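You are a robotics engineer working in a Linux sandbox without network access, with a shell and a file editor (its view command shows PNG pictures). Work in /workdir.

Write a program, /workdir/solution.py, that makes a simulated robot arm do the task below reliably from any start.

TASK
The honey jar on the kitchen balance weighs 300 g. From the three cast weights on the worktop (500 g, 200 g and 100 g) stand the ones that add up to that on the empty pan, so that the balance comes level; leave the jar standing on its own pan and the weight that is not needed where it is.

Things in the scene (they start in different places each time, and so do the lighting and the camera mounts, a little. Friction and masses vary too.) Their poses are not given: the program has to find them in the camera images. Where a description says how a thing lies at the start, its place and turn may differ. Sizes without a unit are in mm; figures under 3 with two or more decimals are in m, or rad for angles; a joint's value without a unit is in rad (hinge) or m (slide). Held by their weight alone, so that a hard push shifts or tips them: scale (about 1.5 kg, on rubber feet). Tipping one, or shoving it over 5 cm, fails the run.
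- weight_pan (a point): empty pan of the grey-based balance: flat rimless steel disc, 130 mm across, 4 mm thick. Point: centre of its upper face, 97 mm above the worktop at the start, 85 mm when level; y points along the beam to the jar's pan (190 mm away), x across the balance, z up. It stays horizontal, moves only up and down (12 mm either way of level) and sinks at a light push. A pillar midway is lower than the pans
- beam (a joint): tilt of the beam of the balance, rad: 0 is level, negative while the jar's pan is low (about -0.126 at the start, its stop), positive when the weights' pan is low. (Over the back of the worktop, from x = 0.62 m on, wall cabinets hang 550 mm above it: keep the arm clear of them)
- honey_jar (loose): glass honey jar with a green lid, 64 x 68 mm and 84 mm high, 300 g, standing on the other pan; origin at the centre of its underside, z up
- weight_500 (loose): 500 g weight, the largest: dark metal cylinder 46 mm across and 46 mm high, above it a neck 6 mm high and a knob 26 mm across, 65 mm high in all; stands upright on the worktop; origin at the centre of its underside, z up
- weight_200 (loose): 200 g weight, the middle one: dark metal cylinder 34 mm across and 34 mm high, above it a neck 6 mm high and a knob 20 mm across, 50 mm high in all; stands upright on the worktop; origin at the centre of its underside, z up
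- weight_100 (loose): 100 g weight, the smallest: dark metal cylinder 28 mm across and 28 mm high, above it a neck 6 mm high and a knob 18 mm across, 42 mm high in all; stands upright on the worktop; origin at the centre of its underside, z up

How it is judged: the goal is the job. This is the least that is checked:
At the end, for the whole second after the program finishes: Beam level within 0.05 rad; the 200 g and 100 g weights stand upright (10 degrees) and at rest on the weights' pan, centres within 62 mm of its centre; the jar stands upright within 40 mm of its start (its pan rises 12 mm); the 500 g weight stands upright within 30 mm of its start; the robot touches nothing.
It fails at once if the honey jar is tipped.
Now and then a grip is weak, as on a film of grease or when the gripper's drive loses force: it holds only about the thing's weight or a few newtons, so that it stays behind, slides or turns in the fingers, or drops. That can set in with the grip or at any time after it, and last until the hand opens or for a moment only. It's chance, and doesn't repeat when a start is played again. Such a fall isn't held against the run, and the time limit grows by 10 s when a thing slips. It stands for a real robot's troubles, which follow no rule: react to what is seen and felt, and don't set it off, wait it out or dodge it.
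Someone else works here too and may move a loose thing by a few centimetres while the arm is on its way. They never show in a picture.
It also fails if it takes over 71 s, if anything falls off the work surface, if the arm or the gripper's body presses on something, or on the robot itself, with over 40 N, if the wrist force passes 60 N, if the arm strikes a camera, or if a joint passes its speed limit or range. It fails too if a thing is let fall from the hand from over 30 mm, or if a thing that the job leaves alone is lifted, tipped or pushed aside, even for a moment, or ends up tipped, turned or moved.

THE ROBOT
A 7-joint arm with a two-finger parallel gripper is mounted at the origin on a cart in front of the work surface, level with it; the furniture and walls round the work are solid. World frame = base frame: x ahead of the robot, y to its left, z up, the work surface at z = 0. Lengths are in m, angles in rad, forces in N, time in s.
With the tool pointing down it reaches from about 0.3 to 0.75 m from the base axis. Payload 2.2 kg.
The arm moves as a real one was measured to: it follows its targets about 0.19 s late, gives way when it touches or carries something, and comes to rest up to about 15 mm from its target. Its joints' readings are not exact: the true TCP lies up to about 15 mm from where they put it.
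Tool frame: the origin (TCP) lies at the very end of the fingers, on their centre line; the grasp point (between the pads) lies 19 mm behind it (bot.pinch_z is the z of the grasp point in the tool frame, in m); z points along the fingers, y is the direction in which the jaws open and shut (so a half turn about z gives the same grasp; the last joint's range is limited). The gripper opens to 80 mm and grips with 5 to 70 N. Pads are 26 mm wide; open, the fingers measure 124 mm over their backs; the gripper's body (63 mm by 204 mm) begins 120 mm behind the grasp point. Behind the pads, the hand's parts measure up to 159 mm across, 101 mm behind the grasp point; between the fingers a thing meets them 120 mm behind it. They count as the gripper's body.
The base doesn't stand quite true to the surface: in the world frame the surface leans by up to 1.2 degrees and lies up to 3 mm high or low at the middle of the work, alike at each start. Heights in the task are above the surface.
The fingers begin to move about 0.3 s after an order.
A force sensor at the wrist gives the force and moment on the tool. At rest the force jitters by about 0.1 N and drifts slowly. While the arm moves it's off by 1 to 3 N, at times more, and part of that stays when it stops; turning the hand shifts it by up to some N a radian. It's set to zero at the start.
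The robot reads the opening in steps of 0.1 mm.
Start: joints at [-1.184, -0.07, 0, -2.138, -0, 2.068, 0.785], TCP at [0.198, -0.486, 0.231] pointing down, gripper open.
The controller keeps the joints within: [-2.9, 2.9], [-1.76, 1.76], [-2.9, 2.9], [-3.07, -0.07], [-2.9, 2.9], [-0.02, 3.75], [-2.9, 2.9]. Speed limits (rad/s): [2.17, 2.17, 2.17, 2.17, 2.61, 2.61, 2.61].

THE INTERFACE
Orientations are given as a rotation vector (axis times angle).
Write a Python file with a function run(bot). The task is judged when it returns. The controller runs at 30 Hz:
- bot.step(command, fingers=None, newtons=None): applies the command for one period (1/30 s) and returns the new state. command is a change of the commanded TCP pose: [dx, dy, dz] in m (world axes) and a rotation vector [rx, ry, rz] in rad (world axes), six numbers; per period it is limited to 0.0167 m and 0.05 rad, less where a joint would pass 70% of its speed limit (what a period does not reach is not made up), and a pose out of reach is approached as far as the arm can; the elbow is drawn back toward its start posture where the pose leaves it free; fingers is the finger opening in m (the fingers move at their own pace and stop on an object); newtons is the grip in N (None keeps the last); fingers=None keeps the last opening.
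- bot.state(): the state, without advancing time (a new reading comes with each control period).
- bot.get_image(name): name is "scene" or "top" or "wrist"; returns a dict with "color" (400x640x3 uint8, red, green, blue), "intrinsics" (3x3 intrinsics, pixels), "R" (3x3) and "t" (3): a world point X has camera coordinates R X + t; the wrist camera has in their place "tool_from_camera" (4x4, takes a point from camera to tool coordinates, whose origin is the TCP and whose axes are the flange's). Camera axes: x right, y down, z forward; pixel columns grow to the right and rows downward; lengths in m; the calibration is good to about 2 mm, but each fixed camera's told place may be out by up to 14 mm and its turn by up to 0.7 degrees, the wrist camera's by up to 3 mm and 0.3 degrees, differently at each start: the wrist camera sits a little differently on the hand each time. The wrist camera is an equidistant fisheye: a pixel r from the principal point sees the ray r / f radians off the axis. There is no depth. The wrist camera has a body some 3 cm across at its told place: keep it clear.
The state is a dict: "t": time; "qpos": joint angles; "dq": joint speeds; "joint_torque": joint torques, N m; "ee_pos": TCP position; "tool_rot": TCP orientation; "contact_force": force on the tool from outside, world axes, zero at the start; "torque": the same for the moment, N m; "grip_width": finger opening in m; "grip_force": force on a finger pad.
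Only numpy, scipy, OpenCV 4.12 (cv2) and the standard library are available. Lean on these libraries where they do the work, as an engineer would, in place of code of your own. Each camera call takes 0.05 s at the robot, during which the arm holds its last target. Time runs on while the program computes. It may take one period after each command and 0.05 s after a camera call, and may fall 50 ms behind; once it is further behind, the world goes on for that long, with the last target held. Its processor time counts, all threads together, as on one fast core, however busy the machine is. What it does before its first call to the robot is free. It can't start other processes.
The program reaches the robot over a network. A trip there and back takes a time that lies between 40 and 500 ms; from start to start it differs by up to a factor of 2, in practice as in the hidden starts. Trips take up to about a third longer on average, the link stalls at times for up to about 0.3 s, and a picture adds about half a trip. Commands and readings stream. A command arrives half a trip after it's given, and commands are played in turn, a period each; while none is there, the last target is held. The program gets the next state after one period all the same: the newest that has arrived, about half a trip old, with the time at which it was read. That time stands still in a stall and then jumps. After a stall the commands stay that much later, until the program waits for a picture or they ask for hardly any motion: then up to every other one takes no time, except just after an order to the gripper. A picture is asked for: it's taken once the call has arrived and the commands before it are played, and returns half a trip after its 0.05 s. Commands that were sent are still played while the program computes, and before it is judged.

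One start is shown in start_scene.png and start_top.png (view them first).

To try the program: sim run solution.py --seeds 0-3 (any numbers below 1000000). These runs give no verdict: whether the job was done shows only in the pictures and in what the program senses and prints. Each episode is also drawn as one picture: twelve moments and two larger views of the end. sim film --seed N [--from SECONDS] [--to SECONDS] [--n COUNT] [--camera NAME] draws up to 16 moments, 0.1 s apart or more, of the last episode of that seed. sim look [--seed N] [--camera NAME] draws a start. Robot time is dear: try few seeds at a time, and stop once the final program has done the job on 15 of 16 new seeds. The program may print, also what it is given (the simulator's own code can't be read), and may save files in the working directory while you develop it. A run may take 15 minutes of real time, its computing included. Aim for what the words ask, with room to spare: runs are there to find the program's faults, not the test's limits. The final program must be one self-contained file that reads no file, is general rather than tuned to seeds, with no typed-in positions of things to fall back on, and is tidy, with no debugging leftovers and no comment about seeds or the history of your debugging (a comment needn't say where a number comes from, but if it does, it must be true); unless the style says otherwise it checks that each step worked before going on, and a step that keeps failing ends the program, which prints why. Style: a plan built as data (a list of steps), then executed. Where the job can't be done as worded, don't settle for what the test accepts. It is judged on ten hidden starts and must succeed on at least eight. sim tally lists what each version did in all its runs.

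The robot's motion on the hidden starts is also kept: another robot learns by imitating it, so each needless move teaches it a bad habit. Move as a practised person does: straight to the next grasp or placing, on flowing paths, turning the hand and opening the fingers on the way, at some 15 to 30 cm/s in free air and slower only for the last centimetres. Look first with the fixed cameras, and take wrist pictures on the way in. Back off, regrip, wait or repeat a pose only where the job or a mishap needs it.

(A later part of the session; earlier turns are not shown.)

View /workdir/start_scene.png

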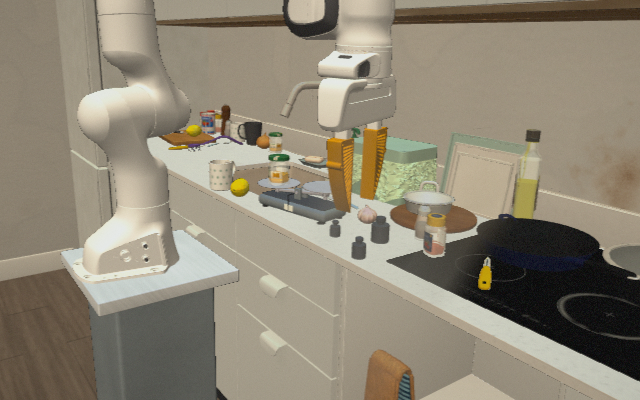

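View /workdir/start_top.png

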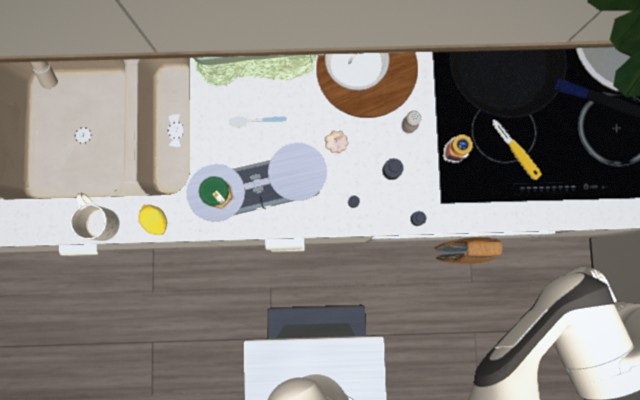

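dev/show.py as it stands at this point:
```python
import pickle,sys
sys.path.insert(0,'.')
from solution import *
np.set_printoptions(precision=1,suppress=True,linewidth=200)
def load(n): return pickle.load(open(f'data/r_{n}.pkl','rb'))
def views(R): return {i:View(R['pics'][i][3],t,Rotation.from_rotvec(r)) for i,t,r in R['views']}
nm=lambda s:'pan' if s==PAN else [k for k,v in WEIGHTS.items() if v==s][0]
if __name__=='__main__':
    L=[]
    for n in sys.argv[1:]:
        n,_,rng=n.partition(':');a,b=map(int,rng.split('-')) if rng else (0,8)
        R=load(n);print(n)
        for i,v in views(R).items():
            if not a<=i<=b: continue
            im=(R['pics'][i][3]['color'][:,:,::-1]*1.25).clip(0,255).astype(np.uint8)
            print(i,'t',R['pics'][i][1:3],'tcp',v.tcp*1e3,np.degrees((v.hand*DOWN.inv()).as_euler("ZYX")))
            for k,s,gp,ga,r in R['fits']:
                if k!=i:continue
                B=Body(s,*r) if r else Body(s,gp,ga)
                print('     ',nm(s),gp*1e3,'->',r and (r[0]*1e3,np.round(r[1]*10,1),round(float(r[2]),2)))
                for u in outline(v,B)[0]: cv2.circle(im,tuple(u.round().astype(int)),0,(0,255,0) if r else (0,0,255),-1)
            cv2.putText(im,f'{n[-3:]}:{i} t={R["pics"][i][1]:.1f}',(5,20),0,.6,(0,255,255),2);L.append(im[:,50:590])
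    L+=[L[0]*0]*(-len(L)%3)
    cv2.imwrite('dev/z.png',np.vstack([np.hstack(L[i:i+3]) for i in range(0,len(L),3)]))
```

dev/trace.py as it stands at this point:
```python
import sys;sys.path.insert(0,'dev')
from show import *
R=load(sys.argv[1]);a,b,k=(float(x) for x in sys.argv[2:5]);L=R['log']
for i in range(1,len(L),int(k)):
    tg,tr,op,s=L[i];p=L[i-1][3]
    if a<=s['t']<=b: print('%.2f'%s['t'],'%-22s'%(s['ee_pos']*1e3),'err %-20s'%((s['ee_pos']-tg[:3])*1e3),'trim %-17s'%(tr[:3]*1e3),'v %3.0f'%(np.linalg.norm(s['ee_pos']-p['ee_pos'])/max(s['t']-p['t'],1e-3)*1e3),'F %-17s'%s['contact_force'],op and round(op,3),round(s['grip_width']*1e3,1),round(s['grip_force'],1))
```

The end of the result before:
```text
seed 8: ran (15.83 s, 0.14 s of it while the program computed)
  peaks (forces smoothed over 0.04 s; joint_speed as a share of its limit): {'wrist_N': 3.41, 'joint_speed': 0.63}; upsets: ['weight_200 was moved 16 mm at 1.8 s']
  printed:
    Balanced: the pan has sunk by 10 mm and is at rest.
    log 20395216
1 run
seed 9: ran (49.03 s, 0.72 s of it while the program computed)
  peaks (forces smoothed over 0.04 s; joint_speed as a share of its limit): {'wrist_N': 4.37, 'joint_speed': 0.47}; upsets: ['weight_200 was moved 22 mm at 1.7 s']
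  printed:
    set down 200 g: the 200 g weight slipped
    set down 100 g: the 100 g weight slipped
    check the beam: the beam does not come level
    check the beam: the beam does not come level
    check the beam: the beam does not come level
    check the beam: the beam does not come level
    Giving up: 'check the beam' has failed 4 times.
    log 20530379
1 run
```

```bash
cd /workdir; python3 dev/show.py 20530379:1-14 | grep -v None;  python3 dev/trace.py 20395216 0 15 3 | cut -c1-140 | head -45
```

View /workdir/dev/z.png

```text
20530379
1 t (1.6333, 1.775) tcp [ 397.5 -297.7  156.7] [-24.3   0.7  -0.5]
      500 [ 441.2 -156.2    0. ] -> (array([ 427.7, -174.3,    5.9]), array([ 0.,  0., 10.]), 1.0)
      200 [ 512.1 -198.5    0. ] -> (array([ 498.8, -214.1,    5.6]), array([-0.,  0., 10.]), 1.0)
      100 [ 450.7 -248.3    0. ] -> (array([ 439. , -264.9,    7.3]), array([ 0.,  0., 10.]), 1.0)
2 t (2.3083, 2.45) tcp [ 475.6 -225.9  107.2] [-3.2  0.2  0.3]
      200 [ 498.8 -214.1    5.6] -> (array([ 483.3, -224.6,    4.7]), array([-0.,  0., 10.]), 0.99)
      100 [ 439.  -264.9    7.3] -> (array([ 442.1, -264.9,    6.1]), array([ 0.,  0., 10.]), 0.71)
      500 [ 427.7 -174.3    5.9] -> (array([ 429.4, -172.9,   -0.8]), array([ 0.,  0., 10.]), 0.85)
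3 t (2.45, 2.5917) tcp [ 488.5 -213.1   88.6] [-0.8  0.3  0.6]
      200 [ 483.3 -224.6    4.7] -> (array([ 484. , -225.4,    8.6]), array([-0.,  0., 10.]), 0.96)
      100 [ 439.  -264.9    7.3] -> (array([ 446.2, -264.1,   17.2]), array([ 0.,  0., 10.]), 0.73)
      500 [ 427.7 -174.3    5.9] -> (array([ 430.9, -173.8,    4.2]), array([ 0.,  0., 10.]), 0.77)
4 t (5.0917, 5.2333) tcp [ 533.2 -113.8  147.7] [ 2.5 -0.8 -0.7]
      pan [539.5 -33.3 102.9] -> (array([543.9, -30.6,  97. ]), array([-0.,  0., 10.]), 0.96)
5 t (6.1333, 6.275) tcp [563.1 -57.3 150.4] [ 1.9 -0.5  0.1]
      100 [ 439.  -264.9    7.3] -> (array([ 450.5, -264. ,   12.4]), array([ 0.,  0., 10.]), 0.97)
      200 [544.3 -80.2  -0. ] -> (array([ 573.3, -109.9,    5.3]), array([-0.,  0., 10.]), 0.9)
6 t (7.2083, 7.35) tcp [ 563.4 -107.5  108.7] [-38.8   0.4  -0.7]
      200 [ 573.3 -109.9    5.3] -> (array([ 571.1, -108.8,    6.4]), array([-0.,  0., 10.]), 0.94)
      100 [ 450.5 -264.    12.4] -> (array([ 448.6, -263.9,   12.1]), array([ 0.,  0., 10.]), 0.97)
      500 [ 427.7 -174.3    5.9] -> (array([ 433.3, -174.4,    2.3]), array([ 0.,  0., 10.]), 0.69)
7 t (9.45, 9.5917) tcp [ 575.5 -100.5  124.1] [-57.8  -0.9  -0.2]
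      200 [ 575.5 -100.7  115.3] -> (array([ 574.1, -100.3,  120.7]), array([-0. ,  0.2, 10. ]), 0.79)
8 t (11.0917, 11.2333) tcp [570.8 -41.9 120.5] [-57.5  -0.3  -0.5]
      200 [568.  -40.3  93. ] -> (array([559.4, -39.9, 107.3]), array([-0.,  0., 10.]), 0.98)
9 t (12.6667, 12.8083) tcp [ 449.7 -258.8  131.8] [-58.   -0.   -1.1]
      100 [ 450.5 -264.    12.4] -> (array([ 440.7, -264.3,    8. ]), array([ 0.,  0., 10.]), 1.0)
      500 [ 427.7 -174.3    5.9] -> (array([ 431.1, -175.5,   10.1]), array([ 0.,  0., 10.]), 0.95)
10 t (16.2417, 16.3833) tcp [514.6 -34.3 149.8] [-50.    0.2   0.6]
      500 [ 427.7 -174.3    5.9] -> (array([ 434.7, -173.8,    6.4]), array([ 0.,  0., 10.]), 0.89)
      200 [559.4 -39.9 107.3] -> (array([558.7, -39.2, 105.8]), array([-0.,  0., 10.]), 1.0)
      100 [499.9 -84.5  14. ] -> (array([ 542.4, -167.1,   21.8]), array([-3.7, -9.3,  0. ]), 0.95)
11 t (17.1917, 17.3333) tcp [515.2 -36.  161. ] [-50.1   0.1   0.6]
      100 [ 542.4 -167.1   21.8] -> (array([ 548.9, -169.6,   24.2]), array([-3.8, -9.3,  0. ]), 1.0)
12 t (17.6333, 17.775) tcp [513.8 -35.1 163.4] [-50.    0.2   0.5]
      100 [ 548.9 -169.6   24.2] -> (array([ 549.1, -169.6,   24.7]), array([-3.9, -9.2,  0. ]), 1.0)
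13 t (18.9417, 19.0833) tcp [ 531.4 -169.3  120.8] [-101.7    0.1   -0.6]
      100 [ 549.1 -169.6   24.7] -> (array([ 543.6, -169.4,   20.2]), array([-3.9, -9.2,  0. ]), 0.98)
      500 [ 434.7 -173.8    6.4] -> (array([ 430.7, -174.1,    6.8]), array([ 0.,  0., 10.]), 1.0)
14 t (26.0167, 26.1583) tcp [519.4 -54.4 159.7] [ 95.1 -55.1   2. ]
      pan [543.9 -30.6  97. ] -> (array([539.8, -30.5,  92.7]), array([-0.,  0., 10.]), 0.77)
0.34 [ 197.9 -485.8  229.8] err [-1.9 -1.7  0.8]     trim [-0. -0. -0.]     v   1 F [0.1 0.  0. ]     0.06 80.5 0.0
0.44 [ 197.9 -485.8  229.7] err [-9.7 -8.4  3.7]     trim [ 0. -0.  0.]     v   1 F [0.1 0.1 0.1]     0.06 80.5 0.0
0.54 [ 198.  -485.4  229.4] err [-23.1 -19.8   8.7]  trim [ 0. -0.  0.]     v  10 F [-0.2 -0.1  0.1]  0.06 80.5 0.0
0.64 [ 200.5 -482.5  227.5] err [-38.9 -32.8  13.9]  trim [ 0.1 -0.1  0.1]  v  65 F [-0.8 -0.2  0.8]  0.06 80.5 0.0
0.74 [ 209.  -475.1  223.1] err [-49.2 -41.7  16.8]  trim [ 0.2 -0.1  0.3]  v 153 F [-1.3 -0.6  0.2]  0.06 75.0 0.0
0.84 [ 225.2 -463.5  216. ] err [-51.9 -46.4  17. ]  trim [ 0.2 -0.1  0.2]  v 238 F [ 0.3 -0.5 -0.7]  0.06 65.7 0.0
0.94 [ 245.9 -448.   207.8] err [-50.  -47.3  16.1]  trim [ 0.1 -0.1  0.2]  v 281 F [-0.2  1.2 -0.8]  0.06 60.7 0.0
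1.04 [ 267.3 -430.5  199.7] err [-47.5 -46.1  15.4]  trim [ 0.1 -0.   0.1]  v 287 F [ 1.  -0.  -0.6]  0.06 60.1 0.0
1.14 [ 287.7 -412.6  192.2] err [-46.  -44.6  15.2]  trim [ 0.1 -0.   0.1]  v 276 F [1.2 2.  0.1]     0.06 60.0 0.0
1.24 [ 306.5 -395.3  185.2] err [-46.  -43.7  15.5]  trim [ 0.  -0.   0.1]  v 259 F [ 1.4  1.2 -1. ]  0.06 60.0 0.0
1.34 [ 323.9 -378.3  178.9] err [-47.4 -42.9  17. ]  trim [ 0. -0.  0.]     v 249 F [2.6 0.5 0.3]     0.06 60.0 0.0
1.44 [ 340.8 -361.3  173.5] err [-49.1 -42.   19.7]  trim [ 0. -0.  0.]     v 245 F [-1.1 -1.3 -0.3]  0.06 60.0 0.0
1.54 [ 358.  -344.2  168.1] err [-50.3 -41.   23.1]  trim [ 0. -0.  0.]     v 250 F [0.1 1.  0.3]     0.06 60.0 0.0
1.81 [ 404.2 -299.9  147.8] err [-17.3  -8.2   9.7]  trim [ 0.2 -0.3 -0.1]  v 251 F [2.  1.7 0.4]     0.06 60.0 0.0
1.91 [ 411.6 -290.7  141.5] err [-27.4 -14.9  13.5]  trim [ 1.  -1.4 -0.3]  v  91 F [ 1.8  1.2 -0.8]  0.06 60.0 0.0
2.01 [ 414.2 -288.4  138.5] err [-41.9 -28.   22.1]  trim [ 1.9 -2.6 -0.2]  v  46 F [-0.6 -0.2  0.1]  0.06 60.0 0.0
2.11 [ 422.3 -282.4  134.3] err [-49.9 -36.6  31.7]  trim [ 1.8 -2.4 -0.1]  v 146 F [-0.7 -0.3 -0.4]  0.06 60.0 0.0
2.21 [ 437.1 -269.7  126.7] err [-47.7 -35.2  39.9]  trim [ 1.3 -1.7 -0.1]  v 236 F [ 0.4 -0.   1.1]  0.06 60.0 0.0
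2.31 [ 454.8 -253.7  115.5] err [-35.4 -24.1  41.5]  trim [ 1.  -1.3 -0.1]  v 273 F [ 1.3 -0.2  1.6]  0.06 60.0 0.0
2.57 [ 483.6 -222.8   77.5] err [-11.8   0.6   2.3]  trim [ 2.  -2.5 -0.1]  v 136 F [ 1.3  1.1 -2.2]  0.06 60.0 0.0
2.67 [ 485.2 -221.6   70.7] err [-13.2  -1.8  -5.2]  trim [ 3.2 -3.7  0.3]  v  44 F [ 0.6 -0.4 -1.3]  0.06 60.0 0.0
2.77 [ 488.1 -221.8   70.5] err [-11.4  -3.2  -5.7]  trim [ 4.3 -4.7  1.1]  v  42 F [-0.1 -0.4 -0.5]  0.06 60.0 0.0
2.87 [ 493.4 -220.8   73.3] err [-6.4 -2.7 -2.9]     trim [ 4.9 -5.3  1.7]  v  65 F [ 0.7 -0.3 -0.3]  0.06 60.0 0.0
3.13 [ 502.4 -218.7   78.1] err [-0.1 -2.9 20.3]     trim [ 4.4 -5.2  1.3]  v  11 F [0.6 0.3 0.3]     0.06 60.0 0.0
3.23 [ 502.5 -219.    77.8] err [-0.6 -3.8 37. ]     trim [ 3.9 -5.1  1. ]  v  12 F [0.7 0.1 0.8]     0.06 60.0 0.0
3.33 [ 501.5 -218.    72.5] err [-1.9 -3.1 44.3]     trim [ 3.6 -4.9  0.9]  v  79 F [0.9 0.3 1.1]     0.06 60.0 0.0
3.43 [ 502.2 -217.2   60. ] err [-1.2 -2.4 39.6]     trim [ 3.2 -4.3  0.8]  v 146 F [-0.3  0.8  1.3]  0.06 60.0 0.0
3.53 [ 502.6 -216.    43.6] err [-0.8 -1.2 27.2]     trim [ 3.3 -4.1  0.8]  v 169 F [ 0.3  1.2 -1.1]  0.0 60.0 0.0
3.63 [ 502.  -214.8   28.5] err [-1.4 -0.  16.1]     trim [ 3.5 -4.   0.8]  v 138 F [0.3 0.5 0.1]     0.0 60.0 0.0
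3.73 [ 501.3 -214.    18.6] err [-2.1  0.8  6.2]     trim [ 3.9 -4.2  0.9]  v  81 F [ 0.7  0.  -0.1]  0.0 60.0 0.0
3.83 [ 501.1 -213.8   13.4] err [-2.4  1.   1. ]     trim [ 4.3 -4.4  0.9]  v  40 F [ 1.2  0.  -0.5]  0.0 60.0 0.0
3.93 [ 501.1 -213.9   11.9] err [-2.4  0.9 -0.5]     trim [ 4.8 -4.6  0.9]  v   6 F [ 0.8  0.3 -0.4]  0.0 54.6 0.0
4.03 [ 501.6 -214.4   12.2] err [-1.8  0.5 -0.3]     trim [ 5.2 -4.7  1. ]  v  11 F [0.5 0.4 0.1]     0.0 45.1 0.0
4.13 [ 502.5 -215.    12.7] err [-1.  -0.1  0.3]     trim [ 5.5 -4.7  1. ]  v  11 F [ 0.6  0.6 -0.4]  0.0 35.1 0.2
4.23 [ 502.8 -215.4   12.8] err [-0.7 -0.6  0.4]     trim [ 5.6 -4.6  0.9]  v   4 F [ 0.4  0.6 -0.7]  0.0 31.5 24.9
4.33 [ 502.8 -215.6   12.8] err [-0.6 -0.7 -5.9]     trim [ 0.1  0.1 -0.1]  v   3 F [ 0.7  0.7 -0.5]  0.0 31.5 24.9
4.43 [ 502.8 -215.6   12.7] err [ -0.6  -0.8 -20.3]  trim [ 0.2  0.3 -0.1]  v   2 F [ 0.7 -0.1  0.1]  0.0 35.0 0.0
4.53 [ 503.2 -215.    12.9] err [ -0.2  -0.2 -42.5]  trim [ 0.3  0.4 -0.1]  v  11 F [ 0.5  0.4 -0.6]  0.0 35.9 0.0
4.63 [ 505.4 -215.5   16.9] err [  1.5  -2.1 -64.5]  trim [ 0.1  0.4 -0.1]  v  70 F [ 1.   0.4 -1.1]  0.0 35.9 0.0
4.73 [ 506.9 -216.5   28.4] err [  0.5 -10.4 -77.1]  trim [-0.   0.4 -0.1]  v 141 F [ 1.1  0.1 -4.4]  0.0 31.1 25.2
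4.83 [ 507.  -216.8   48. ] err [ -3.8 -23.8 -75.4]  trim [-0.   0.3 -0. ]  v 222 F [ 1.   0.7 -2.4]  0.0 31.1 25.0
4.93 [ 508.6 -215.    73.8] err [ -8.5 -40.8 -62.1]  trim [-0.   0.2 -0. ]  v 272 F [-0.1  0.1 -1.3]  0.0 31.1 25.0
5.03 [ 512.  -207.8   99.8] err [-13.1 -57.2 -43.3]  trim [-0.   0.2 -0. ]  v 270 F [-0.  -1.5 -0.8]  0.0 31.1 25.0
5.13 [ 516.7 -193.5  120.3] err [-16.7 -67.5 -25. ]  trim [-0.   0.1 -0. ]  v 253 F [-0.6 -1.4 -1.1]  0.0 31.1 25.0
5.23 [ 523.1 -172.   133.2] err [-18.5 -70.6 -11.7]  trim [-0.   0.1 -0. ]  v 268 F [ 0.4 -0.6 -0.8]  0.0 31.1 25.0
```

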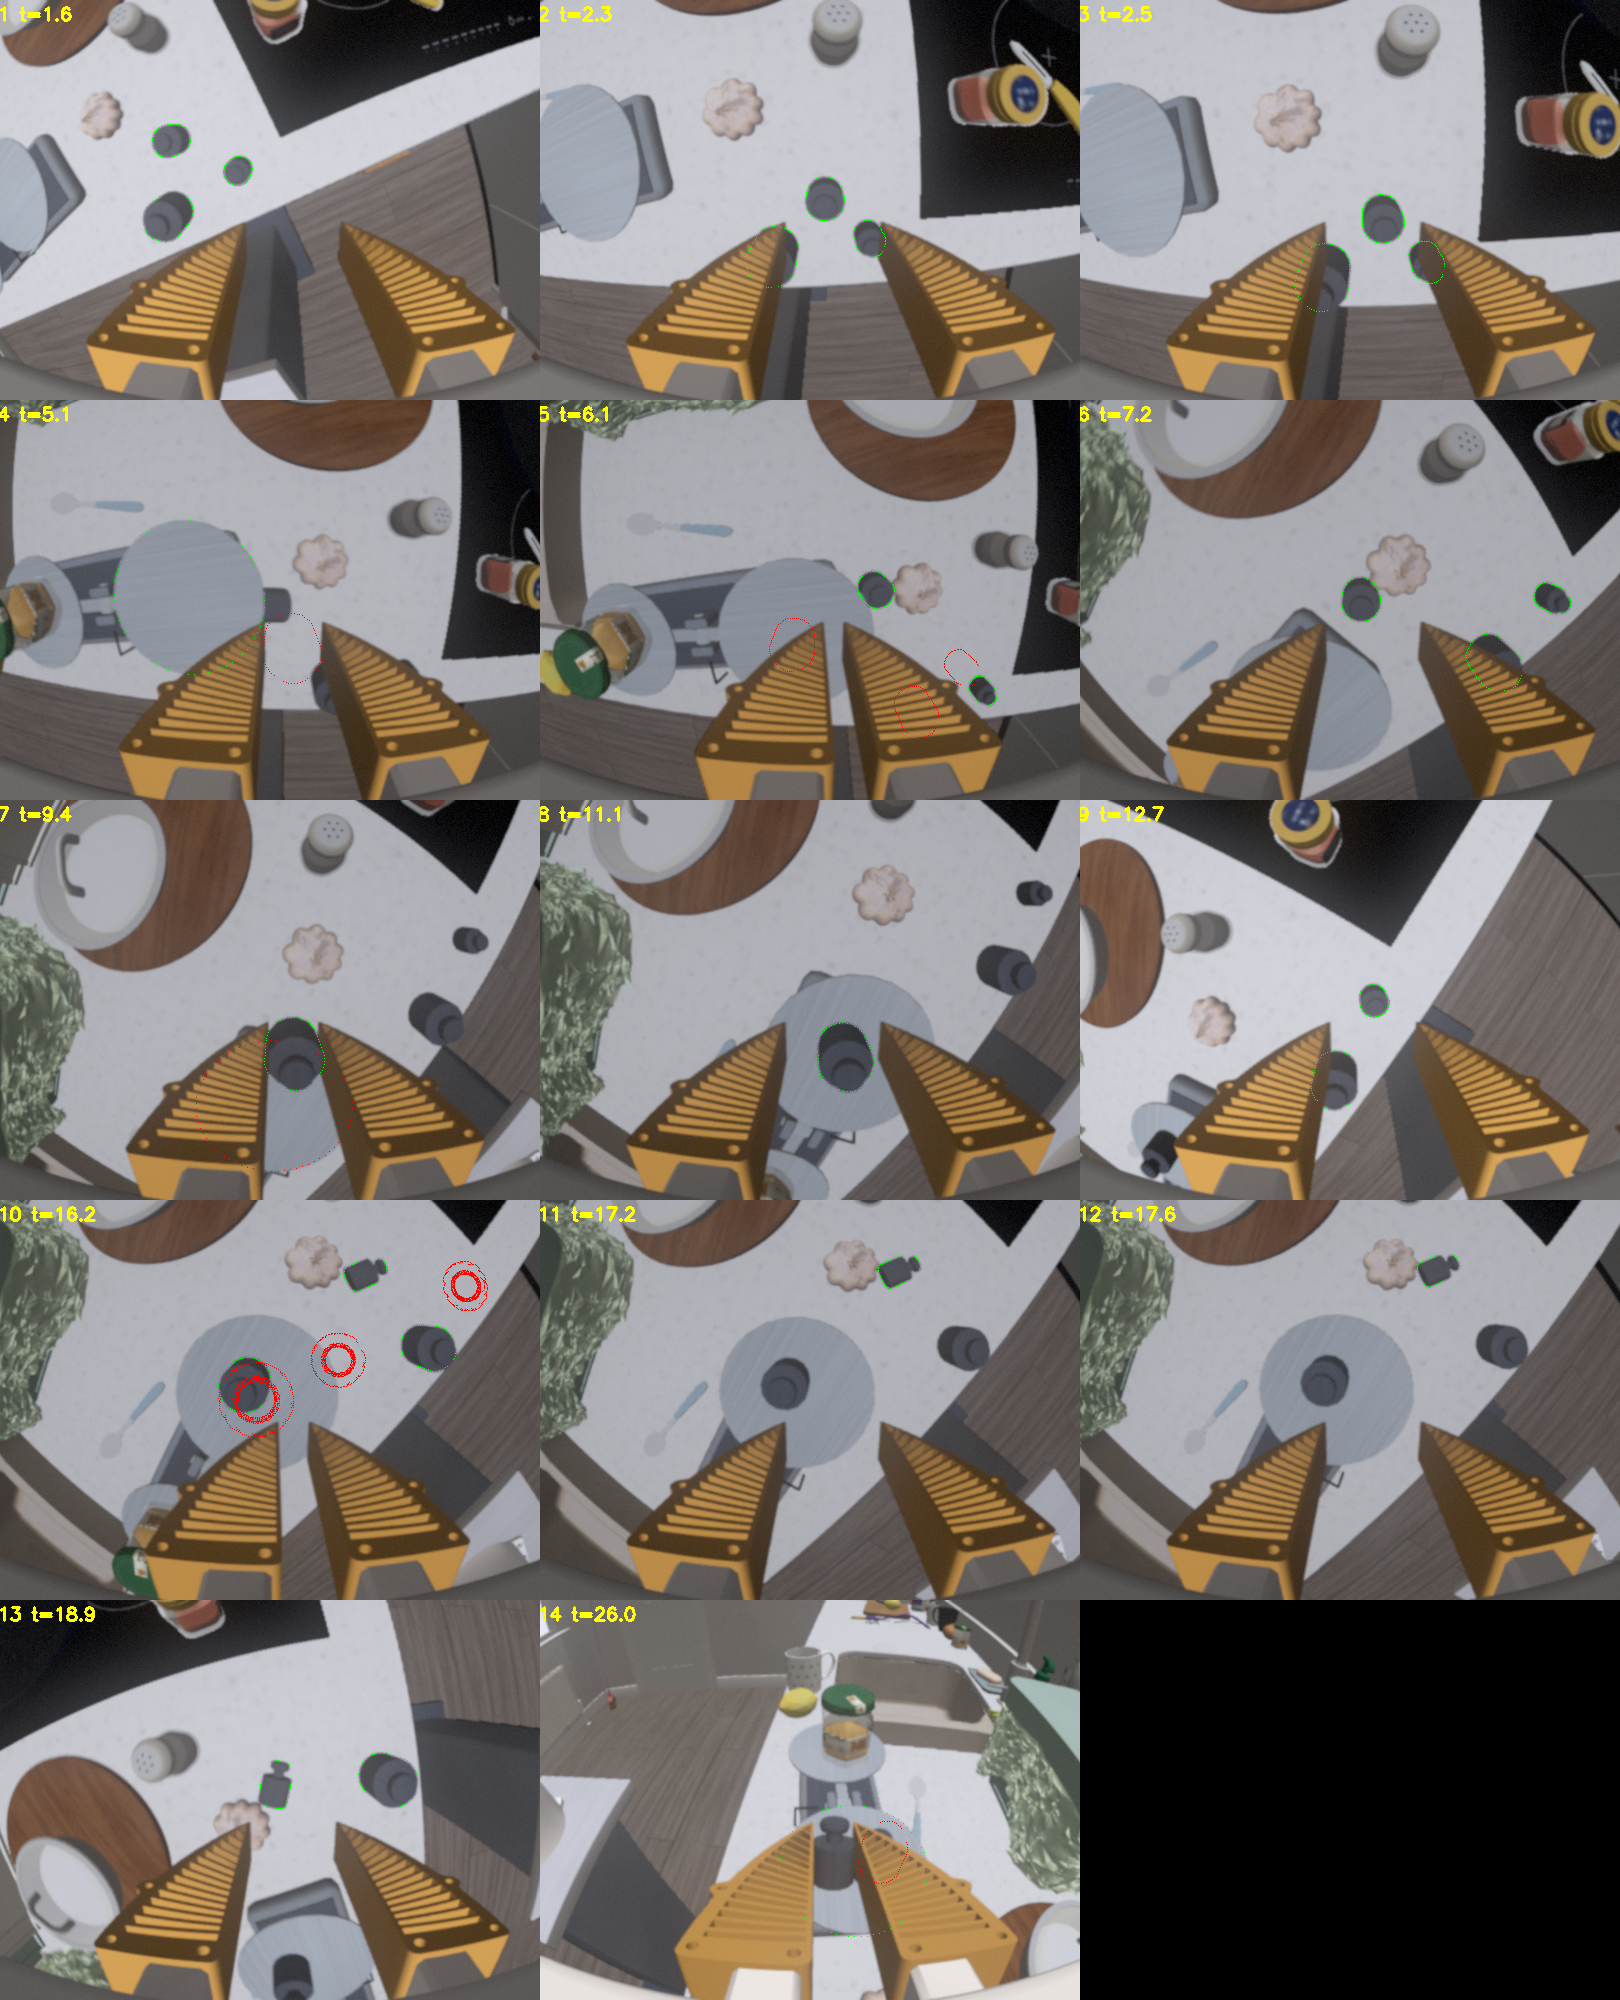

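```bash
cd /workdir; python3 dev/show.py 20530379:14-17; sim film --seed 9 --from 18.5 --to 31 --n 16 --camera scene; python3 dev/trace.py 20530379 19 31 5 | cut -c1-140
```

```text
20530379
14 t (26.0167, 26.1583) tcp [519.4 -54.4 159.7] [ 95.1 -55.1   2. ]
      200 [558.7 -39.2 105.8] -> None
      pan [543.9 -30.6  97. ] -> (array([539.8, -30.5,  92.7]), array([-0.,  0., 10.]), 0.77)
15 t (30.2917, 30.4333) tcp [511.6 -51.2 182.3] [96.2 -5.7  1. ]
      100 [513.7 -39.2  84.5] -> (array([525.1, -37.4,  89.1]), array([-0.,  0., 10.]), 1.0)
16 t (30.6333, 30.775) tcp [511.2 -51.2 191.2] [96.2 -1.7  0.9]
      200 [558.7 -39.2 105.8] -> (array([579.9, -31.8,  91. ]), array([-0.,  0., 10.]), 1.0)
      100 [525.1 -37.4  89.1] -> (array([525.5, -37.9,  89.3]), array([-0.,  0., 10.]), 1.0)
      pan [539.8 -30.5  92.7] -> (array([546.6, -30.8,  88.8]), array([-0.,  0., 10.]), 0.95)
17 t (30.975, 31.1167) tcp [510.9 -54.4 191.3] [96.  -1.5  0.9]
      200 [558.7 -39.2 105.8] -> (array([579.9, -31.5,  91.3]), array([-0.,  0., 10.]), 0.99)
      100 [525.1 -37.4  89.1] -> (array([525.6, -38. ,  88. ]), array([-0.,  0., 10.]), 1.0)
      pan [539.8 -30.5  92.7] -> (array([546.6, -30.6,  88.7]), array([-0.,  0., 10.]), 0.94)
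picture: /workdir/pics/part_0_9.png
19.12 [ 534.5 -179.7   99.7] err [-6.3  7.4 26.8]     trim [3.3 0.8 1.2]     v 200 F [-0.6 -1.6 -0.8]  0.054 54.0 0.0
19.28 [ 535.6 -183.3   76. ] err [-1.3  3.6 36.3]     trim [ 5.3 -0.5  1.3]  v 100 F [-0.3 -0.2  0.8]  0.054 54.0 0.0
19.45 [ 537.7 -185.2   56.8] err [ 1.5  1.7 34.5]     trim [ 4.8 -0.9  1. ]  v 140 F [0.3 0.2 0.9]     0.054 54.0 0.0
19.62 [ 536.8 -187.1   32.2] err [ 0.7 -0.3 19. ]     trim [ 4.3 -0.9  0.9]  v 138 F [-1.8 -0.5 -1.1]  0.0 54.0 0.0
19.78 [ 535.3 -188.8   16.4] err [-0.8 -1.9  5.2]     trim [ 4.4 -0.4  0.9]  v  67 F [0.1 0.1 0.1]     0.0 54.0 0.0
19.95 [ 534.8 -189.5   10.8] err [-1.3 -2.6 -0.5]     trim [4.8 0.4 0.9]     v  14 F [-0.5 -0.5 -0.7]  0.0 49.9 0.0
20.12 [ 535.3 -188.9   10.7] err [-0.8 -2.1 -0.6]     trim [5.1 1.2 1.1]     v   8 F [-0.1 -0.3 -0.4]  0.0 34.1 0.0
20.28 [ 535.7 -188.    10.7] err [-0.4 -1.1 -0.6]     trim [5.3 1.6 1.3]     v   3 F [-0.3 -0.5 -0.3]  0.0 25.0 25.0
20.45 [ 535.8 -187.7   10.6] err [ -0.3  -0.9 -15.6]  trim [0.1 0.3 0.2]     v   1 F [-0.2 -0.   0.5]  0.0 25.0 25.0
20.62 [ 536.2 -188.8   11.9] err [  0.1  -1.9 -50.3]  trim [0.2 0.7 0.3]     v  29 F [-0.2 -0.1 -2.5]  0.0 25.0 25.0
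20.78 [ 539.6 -190.1   28.7] err [  3.5  -3.3 -65.8]  trim [-0.2  1.1  0.3]  v 160 F [-0.5 -0.5 -3.5]  0.0 25.0 25.0
20.95 [ 540.8 -188.5   65.7] err [  4.7  -1.7 -47.9]  trim [-0.1  0.6  0.2]  v 241 F [ 0.4 -1.1 -1. ]  0.0 25.0 25.0
21.12 [ 540.6 -186.8   99.3] err [  4.5   0.1 -21.2]  trim [-1.3  0.7  0.1]  v 161 F [-0.4 -0.4 -0.2]  0.0 25.0 25.0
21.28 [ 539.8 -184.3  114. ] err [  3.7   2.6 -10.3]  trim [-2.7  0.1  0.1]  v  48 F [-0.3 -0.3 -0.9]  0.0 25.0 25.0
21.45 [ 538.7 -184.3  115.9] err [  2.6   2.5 -11.5]  trim [-3.7 -0.8  0.7]  v  10 F [-1.  -0.5 -0.9]  0.0 25.0 25.0
21.62 [ 537.6 -185.8  116.3] err [  1.5   1.1 -13.8]  trim [-4.4 -1.4  2.6]  v  13 F [-0.9  0.2 -2.2]  0.0 25.0 25.0
21.78 [ 536.6 -186.7  119.3] err [  0.5   0.2 -13.3]  trim [-4.6 -1.5  4.6]  v  27 F [ 0.4  0.3 -1.1]  0.0 25.0 25.0
21.95 [ 535.8 -186.9  124.3] err [ -0.3  -0.  -10.7]  trim [-4.6 -1.5  6.5]  v  31 F [-0.1 -0.3 -1.1]  0.0 25.0 25.0
22.12 [ 535.2 -186.6  129.2] err [-0.9  0.2 -8.1]     trim [-4.4 -1.6  7.8]  v  27 F [ 0.1 -0.3 -0.8]  0.0 25.0 25.0
22.28 [ 535.1 -186.4  133.4] err [-1.   0.5 -6.1]     trim [-4.1 -1.7  8.4]  v  24 F [-1.5  0.2 -1.9]  0.0 25.0 25.0
22.45 [ 535.4 -186.4  136.8] err [-0.7  0.5 -4.9]     trim [-3.8 -1.9  8.5]  v  17 F [ 0.3 -0.2 -0.6]  0.0 25.0 25.0
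22.62 [ 535.9 -186.6  139.5] err [-0.2  0.3 -4.5]     trim [-3.7 -2.   8.5]  v  14 F [-0.   0.2 -0.8]  0.0 25.0 25.0
22.78 [ 536.3 -186.7  141.7] err [ 0.2  0.2 -4.5]     trim [-3.7 -2.1  8.5]  v  13 F [-1.   0.1 -0.7]  0.0 25.0 25.0
22.95 [ 536.6 -186.8  143.8] err [ 0.5  0.  -4.6]     trim [-3.9 -2.1  8.5]  v  13 F [-0.3  1.2 -2.1]  0.0 25.0 25.0
23.12 [ 536.7 -186.9  146.1] err [ 0.6 -0.  -4.7]     trim [-4.  -2.1  8.5]  v  14 F [-1.  -1.1 -1.1]  0.0 25.0 25.0
23.28 [ 536.6 -186.9  148.5] err [ 0.5 -0.  -4.9]     trim [-4.2 -2.1  8.5]  v  15 F [-0.3  0.2 -1.3]  0.0 25.0 25.0
23.45 [ 536.5 -186.9  151. ] err [ 0.4 -0.  -5.1]     trim [-4.4 -2.1  8.5]  v  15 F [-0.6 -0.  -1.2]  0.0 25.0 25.0
23.62 [ 536.4 -186.8  153.5] err [ 0.3  0.1 -5.5]     trim [-4.5 -2.1  8.5]  v  15 F [-0.2  0.4 -1.4]  0.0 25.0 25.0
23.78 [ 536.3 -186.8  156.4] err [ 0.2  0.  -6.2]     trim [-4.6 -2.1  8.5]  v  18 F [-0.4  0.5 -2. ]  0.0 25.0 25.0
23.95 [ 536.2 -186.8  159.7] err [ 0.1  0.1 -8.3]     trim [-4.6 -2.1  8.5]  v  21 F [-0.1 -0.1 -2.1]  0.0 25.0 25.0
24.12 [ 536.  -186.8  163.9] err [ 0.5 -4.3 -8. ]     trim [ 0. -0.  0.]     v  31 F [-1.8  0.  -1.4]  0.0 25.0 25.0
24.28 [ 537.  -185.8  167.8] err [  4.4 -26.4  -3.8]  trim [-0.1 -0.1  0. ]  v  26 F [-0.6 -0.1 -1.3]  0.0 25.0 25.0
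24.45 [ 535.8 -173.3  166.5] err [  5.5 -31.2  -4.9]  trim [-0.6 -0.3  1.3]  v 126 F [ 0.3  0.2 -1.5]  0.0 25.0 25.0
24.62 [ 529.8 -150.7  165.1] err [  1.2 -21.7  -6.1]  trim [-0.5 -0.2  3.2]  v 136 F [-1.6  0.8 -2.2]  0.0 25.0 25.0
24.78 [ 524.9 -133.4  168.3] err [ -2.3 -15.9  -2.8]  trim [ 0.6 -0.1  4.8]  v  91 F [-1.4  0.8 -1.3]  0.0 25.0 25.0
24.95 [ 522.4 -122.1  171.4] err [ -3.4 -15.2   0.4]  trim [2.2 0.2 5.1]     v  65 F [-1.1  0.2 -0.9]  0.0 25.0 25.0
25.12 [ 521.8 -112.   172. ] err [ -2.7 -15.4   1.2]  trim [3.9 0.4 4.8]     v  62 F [-1.2  0.7 -0.4]  0.0 25.0 25.0
25.28 [ 522.  -101.7  170.9] err [ -1.2 -15.    0.8]  trim [5.1 0.5 4.6]     v  62 F [-0.9 -0.  -0.8]  0.0 25.0 25.0
25.45 [522.1 -91.9 169.2]    err [  0.2 -15.2   0.3]  trim [5.9 0.6 4.9]     v  58 F [-0.4 -0.1  0.2]  0.0 25.0 25.0
25.62 [521.5 -82.9 167.3]    err [  1.  -16.3   0.4]  trim [6.3 0.8 5.5]     v  55 F [-0.6 -0.6 -0. ]  0.0 25.0 25.0
25.78 [520.8 -73.4 165.2]    err [  1.6 -17.2   1.3]  trim [6.6 0.9 6.4]     v  62 F [-0.9 -0.8 -1. ]  0.0 25.0 25.0
25.95 [520.  -62.7 162.6]    err [  2.2 -17.5   3.5]  trim [6.6 1.2 7.5]     v  68 F [-0.2 -0.1 -1. ]  0.0 25.0 25.0
26.26 [518.8 -44.9 152.8]    err [ 2.7 -9.1  1.7]     trim [6.4 1.7 8.7]     v  55 F [-0.2  0.2 -2.1]  0.0 25.0 25.0
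26.43 [519.1 -40.4 149.9]    err [  5.4 -13.3  15.6]  trim [ 5.6  2.9 10.2]  v  49 F [-0.3 -0.8 -0.9]  0.0 25.0 25.0
26.59 [516.7 -30.3 143.8]    err [ 4.3 -5.6 30.2]     trim [ 4.8  3.  10.5]  v  99 F [-0.3 -0.6  0.2]  0.0 25.0 25.0
26.76 [511.8 -23.7 123.6]    err [-0.5  1.2 19.3]     trim [ 4.7  2.7 10.4]  v 145 F [-1.7  0.3 -2.8]  0.0 25.0 25.0
26.93 [509.2 -22.7 106.9]    err [-3.1  2.3  6.7]     trim [ 5.6  2.1 10.4]  v  50 F [-0.4 -0.4 -1.5]  0.054 25.0 25.1
27.09 [511.2 -22.8 103.1]    err [-1.1  2.2  2.9]     trim [ 6.3  1.4 10.4]  v  17 F [-1.  -0.4 -0.5]  0.054 25.0 25.4
27.26 [514.2 -22.8 105.5]    err [1.9 2.2 5.3]        trim [6.1 0.7 9.4]     v  24 F [-1.5 -0.1  0. ]  0.054 25.2 20.3
27.43 [516.1 -23.1 107.9]    err [3.8 1.9 7.6]        trim [ 5.  -0.   7.4]  v  13 F [-0.5 -0.4 -0.2]  0.054 38.3 0.2
27.59 [516.3 -23.4 108.4]    err [4.  1.6 8.2]        trim [ 3.7 -0.6  5.4]  v   3 F [-0.8 -0.2  0. ]  0.054 52.5 0.2
27.76 [515.1 -23.8 107.4]    err [2.7 2.1 4. ]        trim [-0.4 -0.2 -0.8]  v  10 F [-0.4  0.  -0.3]  0.054 53.9 0.0
27.93 [513.4 -24.7 105.3]    err [  0.3   7.9 -19.7]  trim [-1.  -0.6 -2.1]  v  21 F [-1.  -0.3 -0.5]  0.054 54.0 0.0
28.09 [514.6 -27.9 107.8]    err [  1.   10.2 -34.6]  trim [-1.4 -0.7 -2.2]  v  54 F [-1.5  0.  -0.8]  0.054 54.0 0.0
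28.26 [518.5 -35.4 120.5]    err [  4.6   4.8 -28.5]  trim [-2.8  0.  -1.9]  v 101 F [-0.1 -0.3 -1.5]  0.054 54.0 0.0
28.43 [519.7 -43.9 135.6]    err [  5.8  -2.6 -17.4]  trim [-4.8  1.9 -0.7]  v 101 F [-0.6 -0.6 -0.1]  0.054 54.0 0.0
28.59 [520.7 -46.5 147.6]    err [ 6.7 -4.  -8.8]     trim [-6.8  3.9  0.3]  v  57 F [-0.2 -0.5 -0.8]  0.054 54.0 0.0
28.76 [519.7 -43.7 154.5]    err [ 5.5 -0.4 -4.9]     trim [-8.7  5.1  0.7]  v  41 F [-0.8  0.3  0.2]  0.054 54.0 0.0
28.93 [517.6 -40.1 158.6]    err [ 3.4  4.1 -3.7]     trim [-10.2   4.7   0.6] v  30 F [-1.5 -1.2 -0.5]  0.054 54.0 0.0
29.09 [515.2 -38.7 161.5]    err [ 0.9  6.4 -3.7]     trim [-10.9   3.3   0.2] v  21 F [-0.1  0.2  0. ]  0.054 54.0 0.0
29.26 [513.2 -39.4 163.8]    err [-1.2  6.6 -4.1]     trim [-10.8   1.7  -0.3] v  18 F [-1.1 -0.1  0.1]  0.054 54.0 0.0
29.43 [512.1 -40.9 165.8]    err [-2.4  6.  -4.9]     trim [-10.2   0.2  -0.8] v  15 F [-0.8  0.1 -0.4]  0.054 54.0 0.0
29.59 [511.7 -42.4 167.6]    err [-2.9  5.4 -6. ]     trim [-9.3 -1.  -1. ]  v  15 F [-0.4 -1.1  0.3]  0.054 54.0 0.0
29.76 [511.7 -44.  169.6]    err [-3.   4.7 -7.2]     trim [-8.4 -2.  -0.9]  v  17 F [-0.8 -0.1  0.5]  0.054 54.0 0.0
29.93 [511.8 -45.9 172.1]    err [-3.   4.  -8.3]     trim [-7.5 -2.7 -0.7]  v  20 F [-0.8  0.2  0.2]  0.054 54.0 0.0
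30.09 [511.8 -47.9 175.2]    err [-3.1  3.3 -9.7]     trim [-6.5 -3.1 -0.3]  v  24 F [-0.3  0.7  0.2]  0.054 54.0 0.0
30.26 [511.7 -50.3 179.3]    err [ -3.5   3.2 -12.9]  trim [-5.5 -3.  -0.1]  v  31 F [-0.   0.3 -0. ]  0.054 54.0 0.0
30.57 [511.5 -50.  190.1]    err [-3.7  3.7 -2.6]     trim [-4.4 -3.5 -0.3]  v  25 F [-0.7  0.4 -0. ]  0.054 54.0 0.0
30.88 [510.9 -53.9 191.2]    err [-4.4 -0.1 -1.5]     trim [-3.  -3.9  0.1]  v  10 F [-0.6 -0.1  0.1]  0.054 54.0 0.0
```

View /workdir/pics/part_0_9.png

View /workdir/dev/z.png

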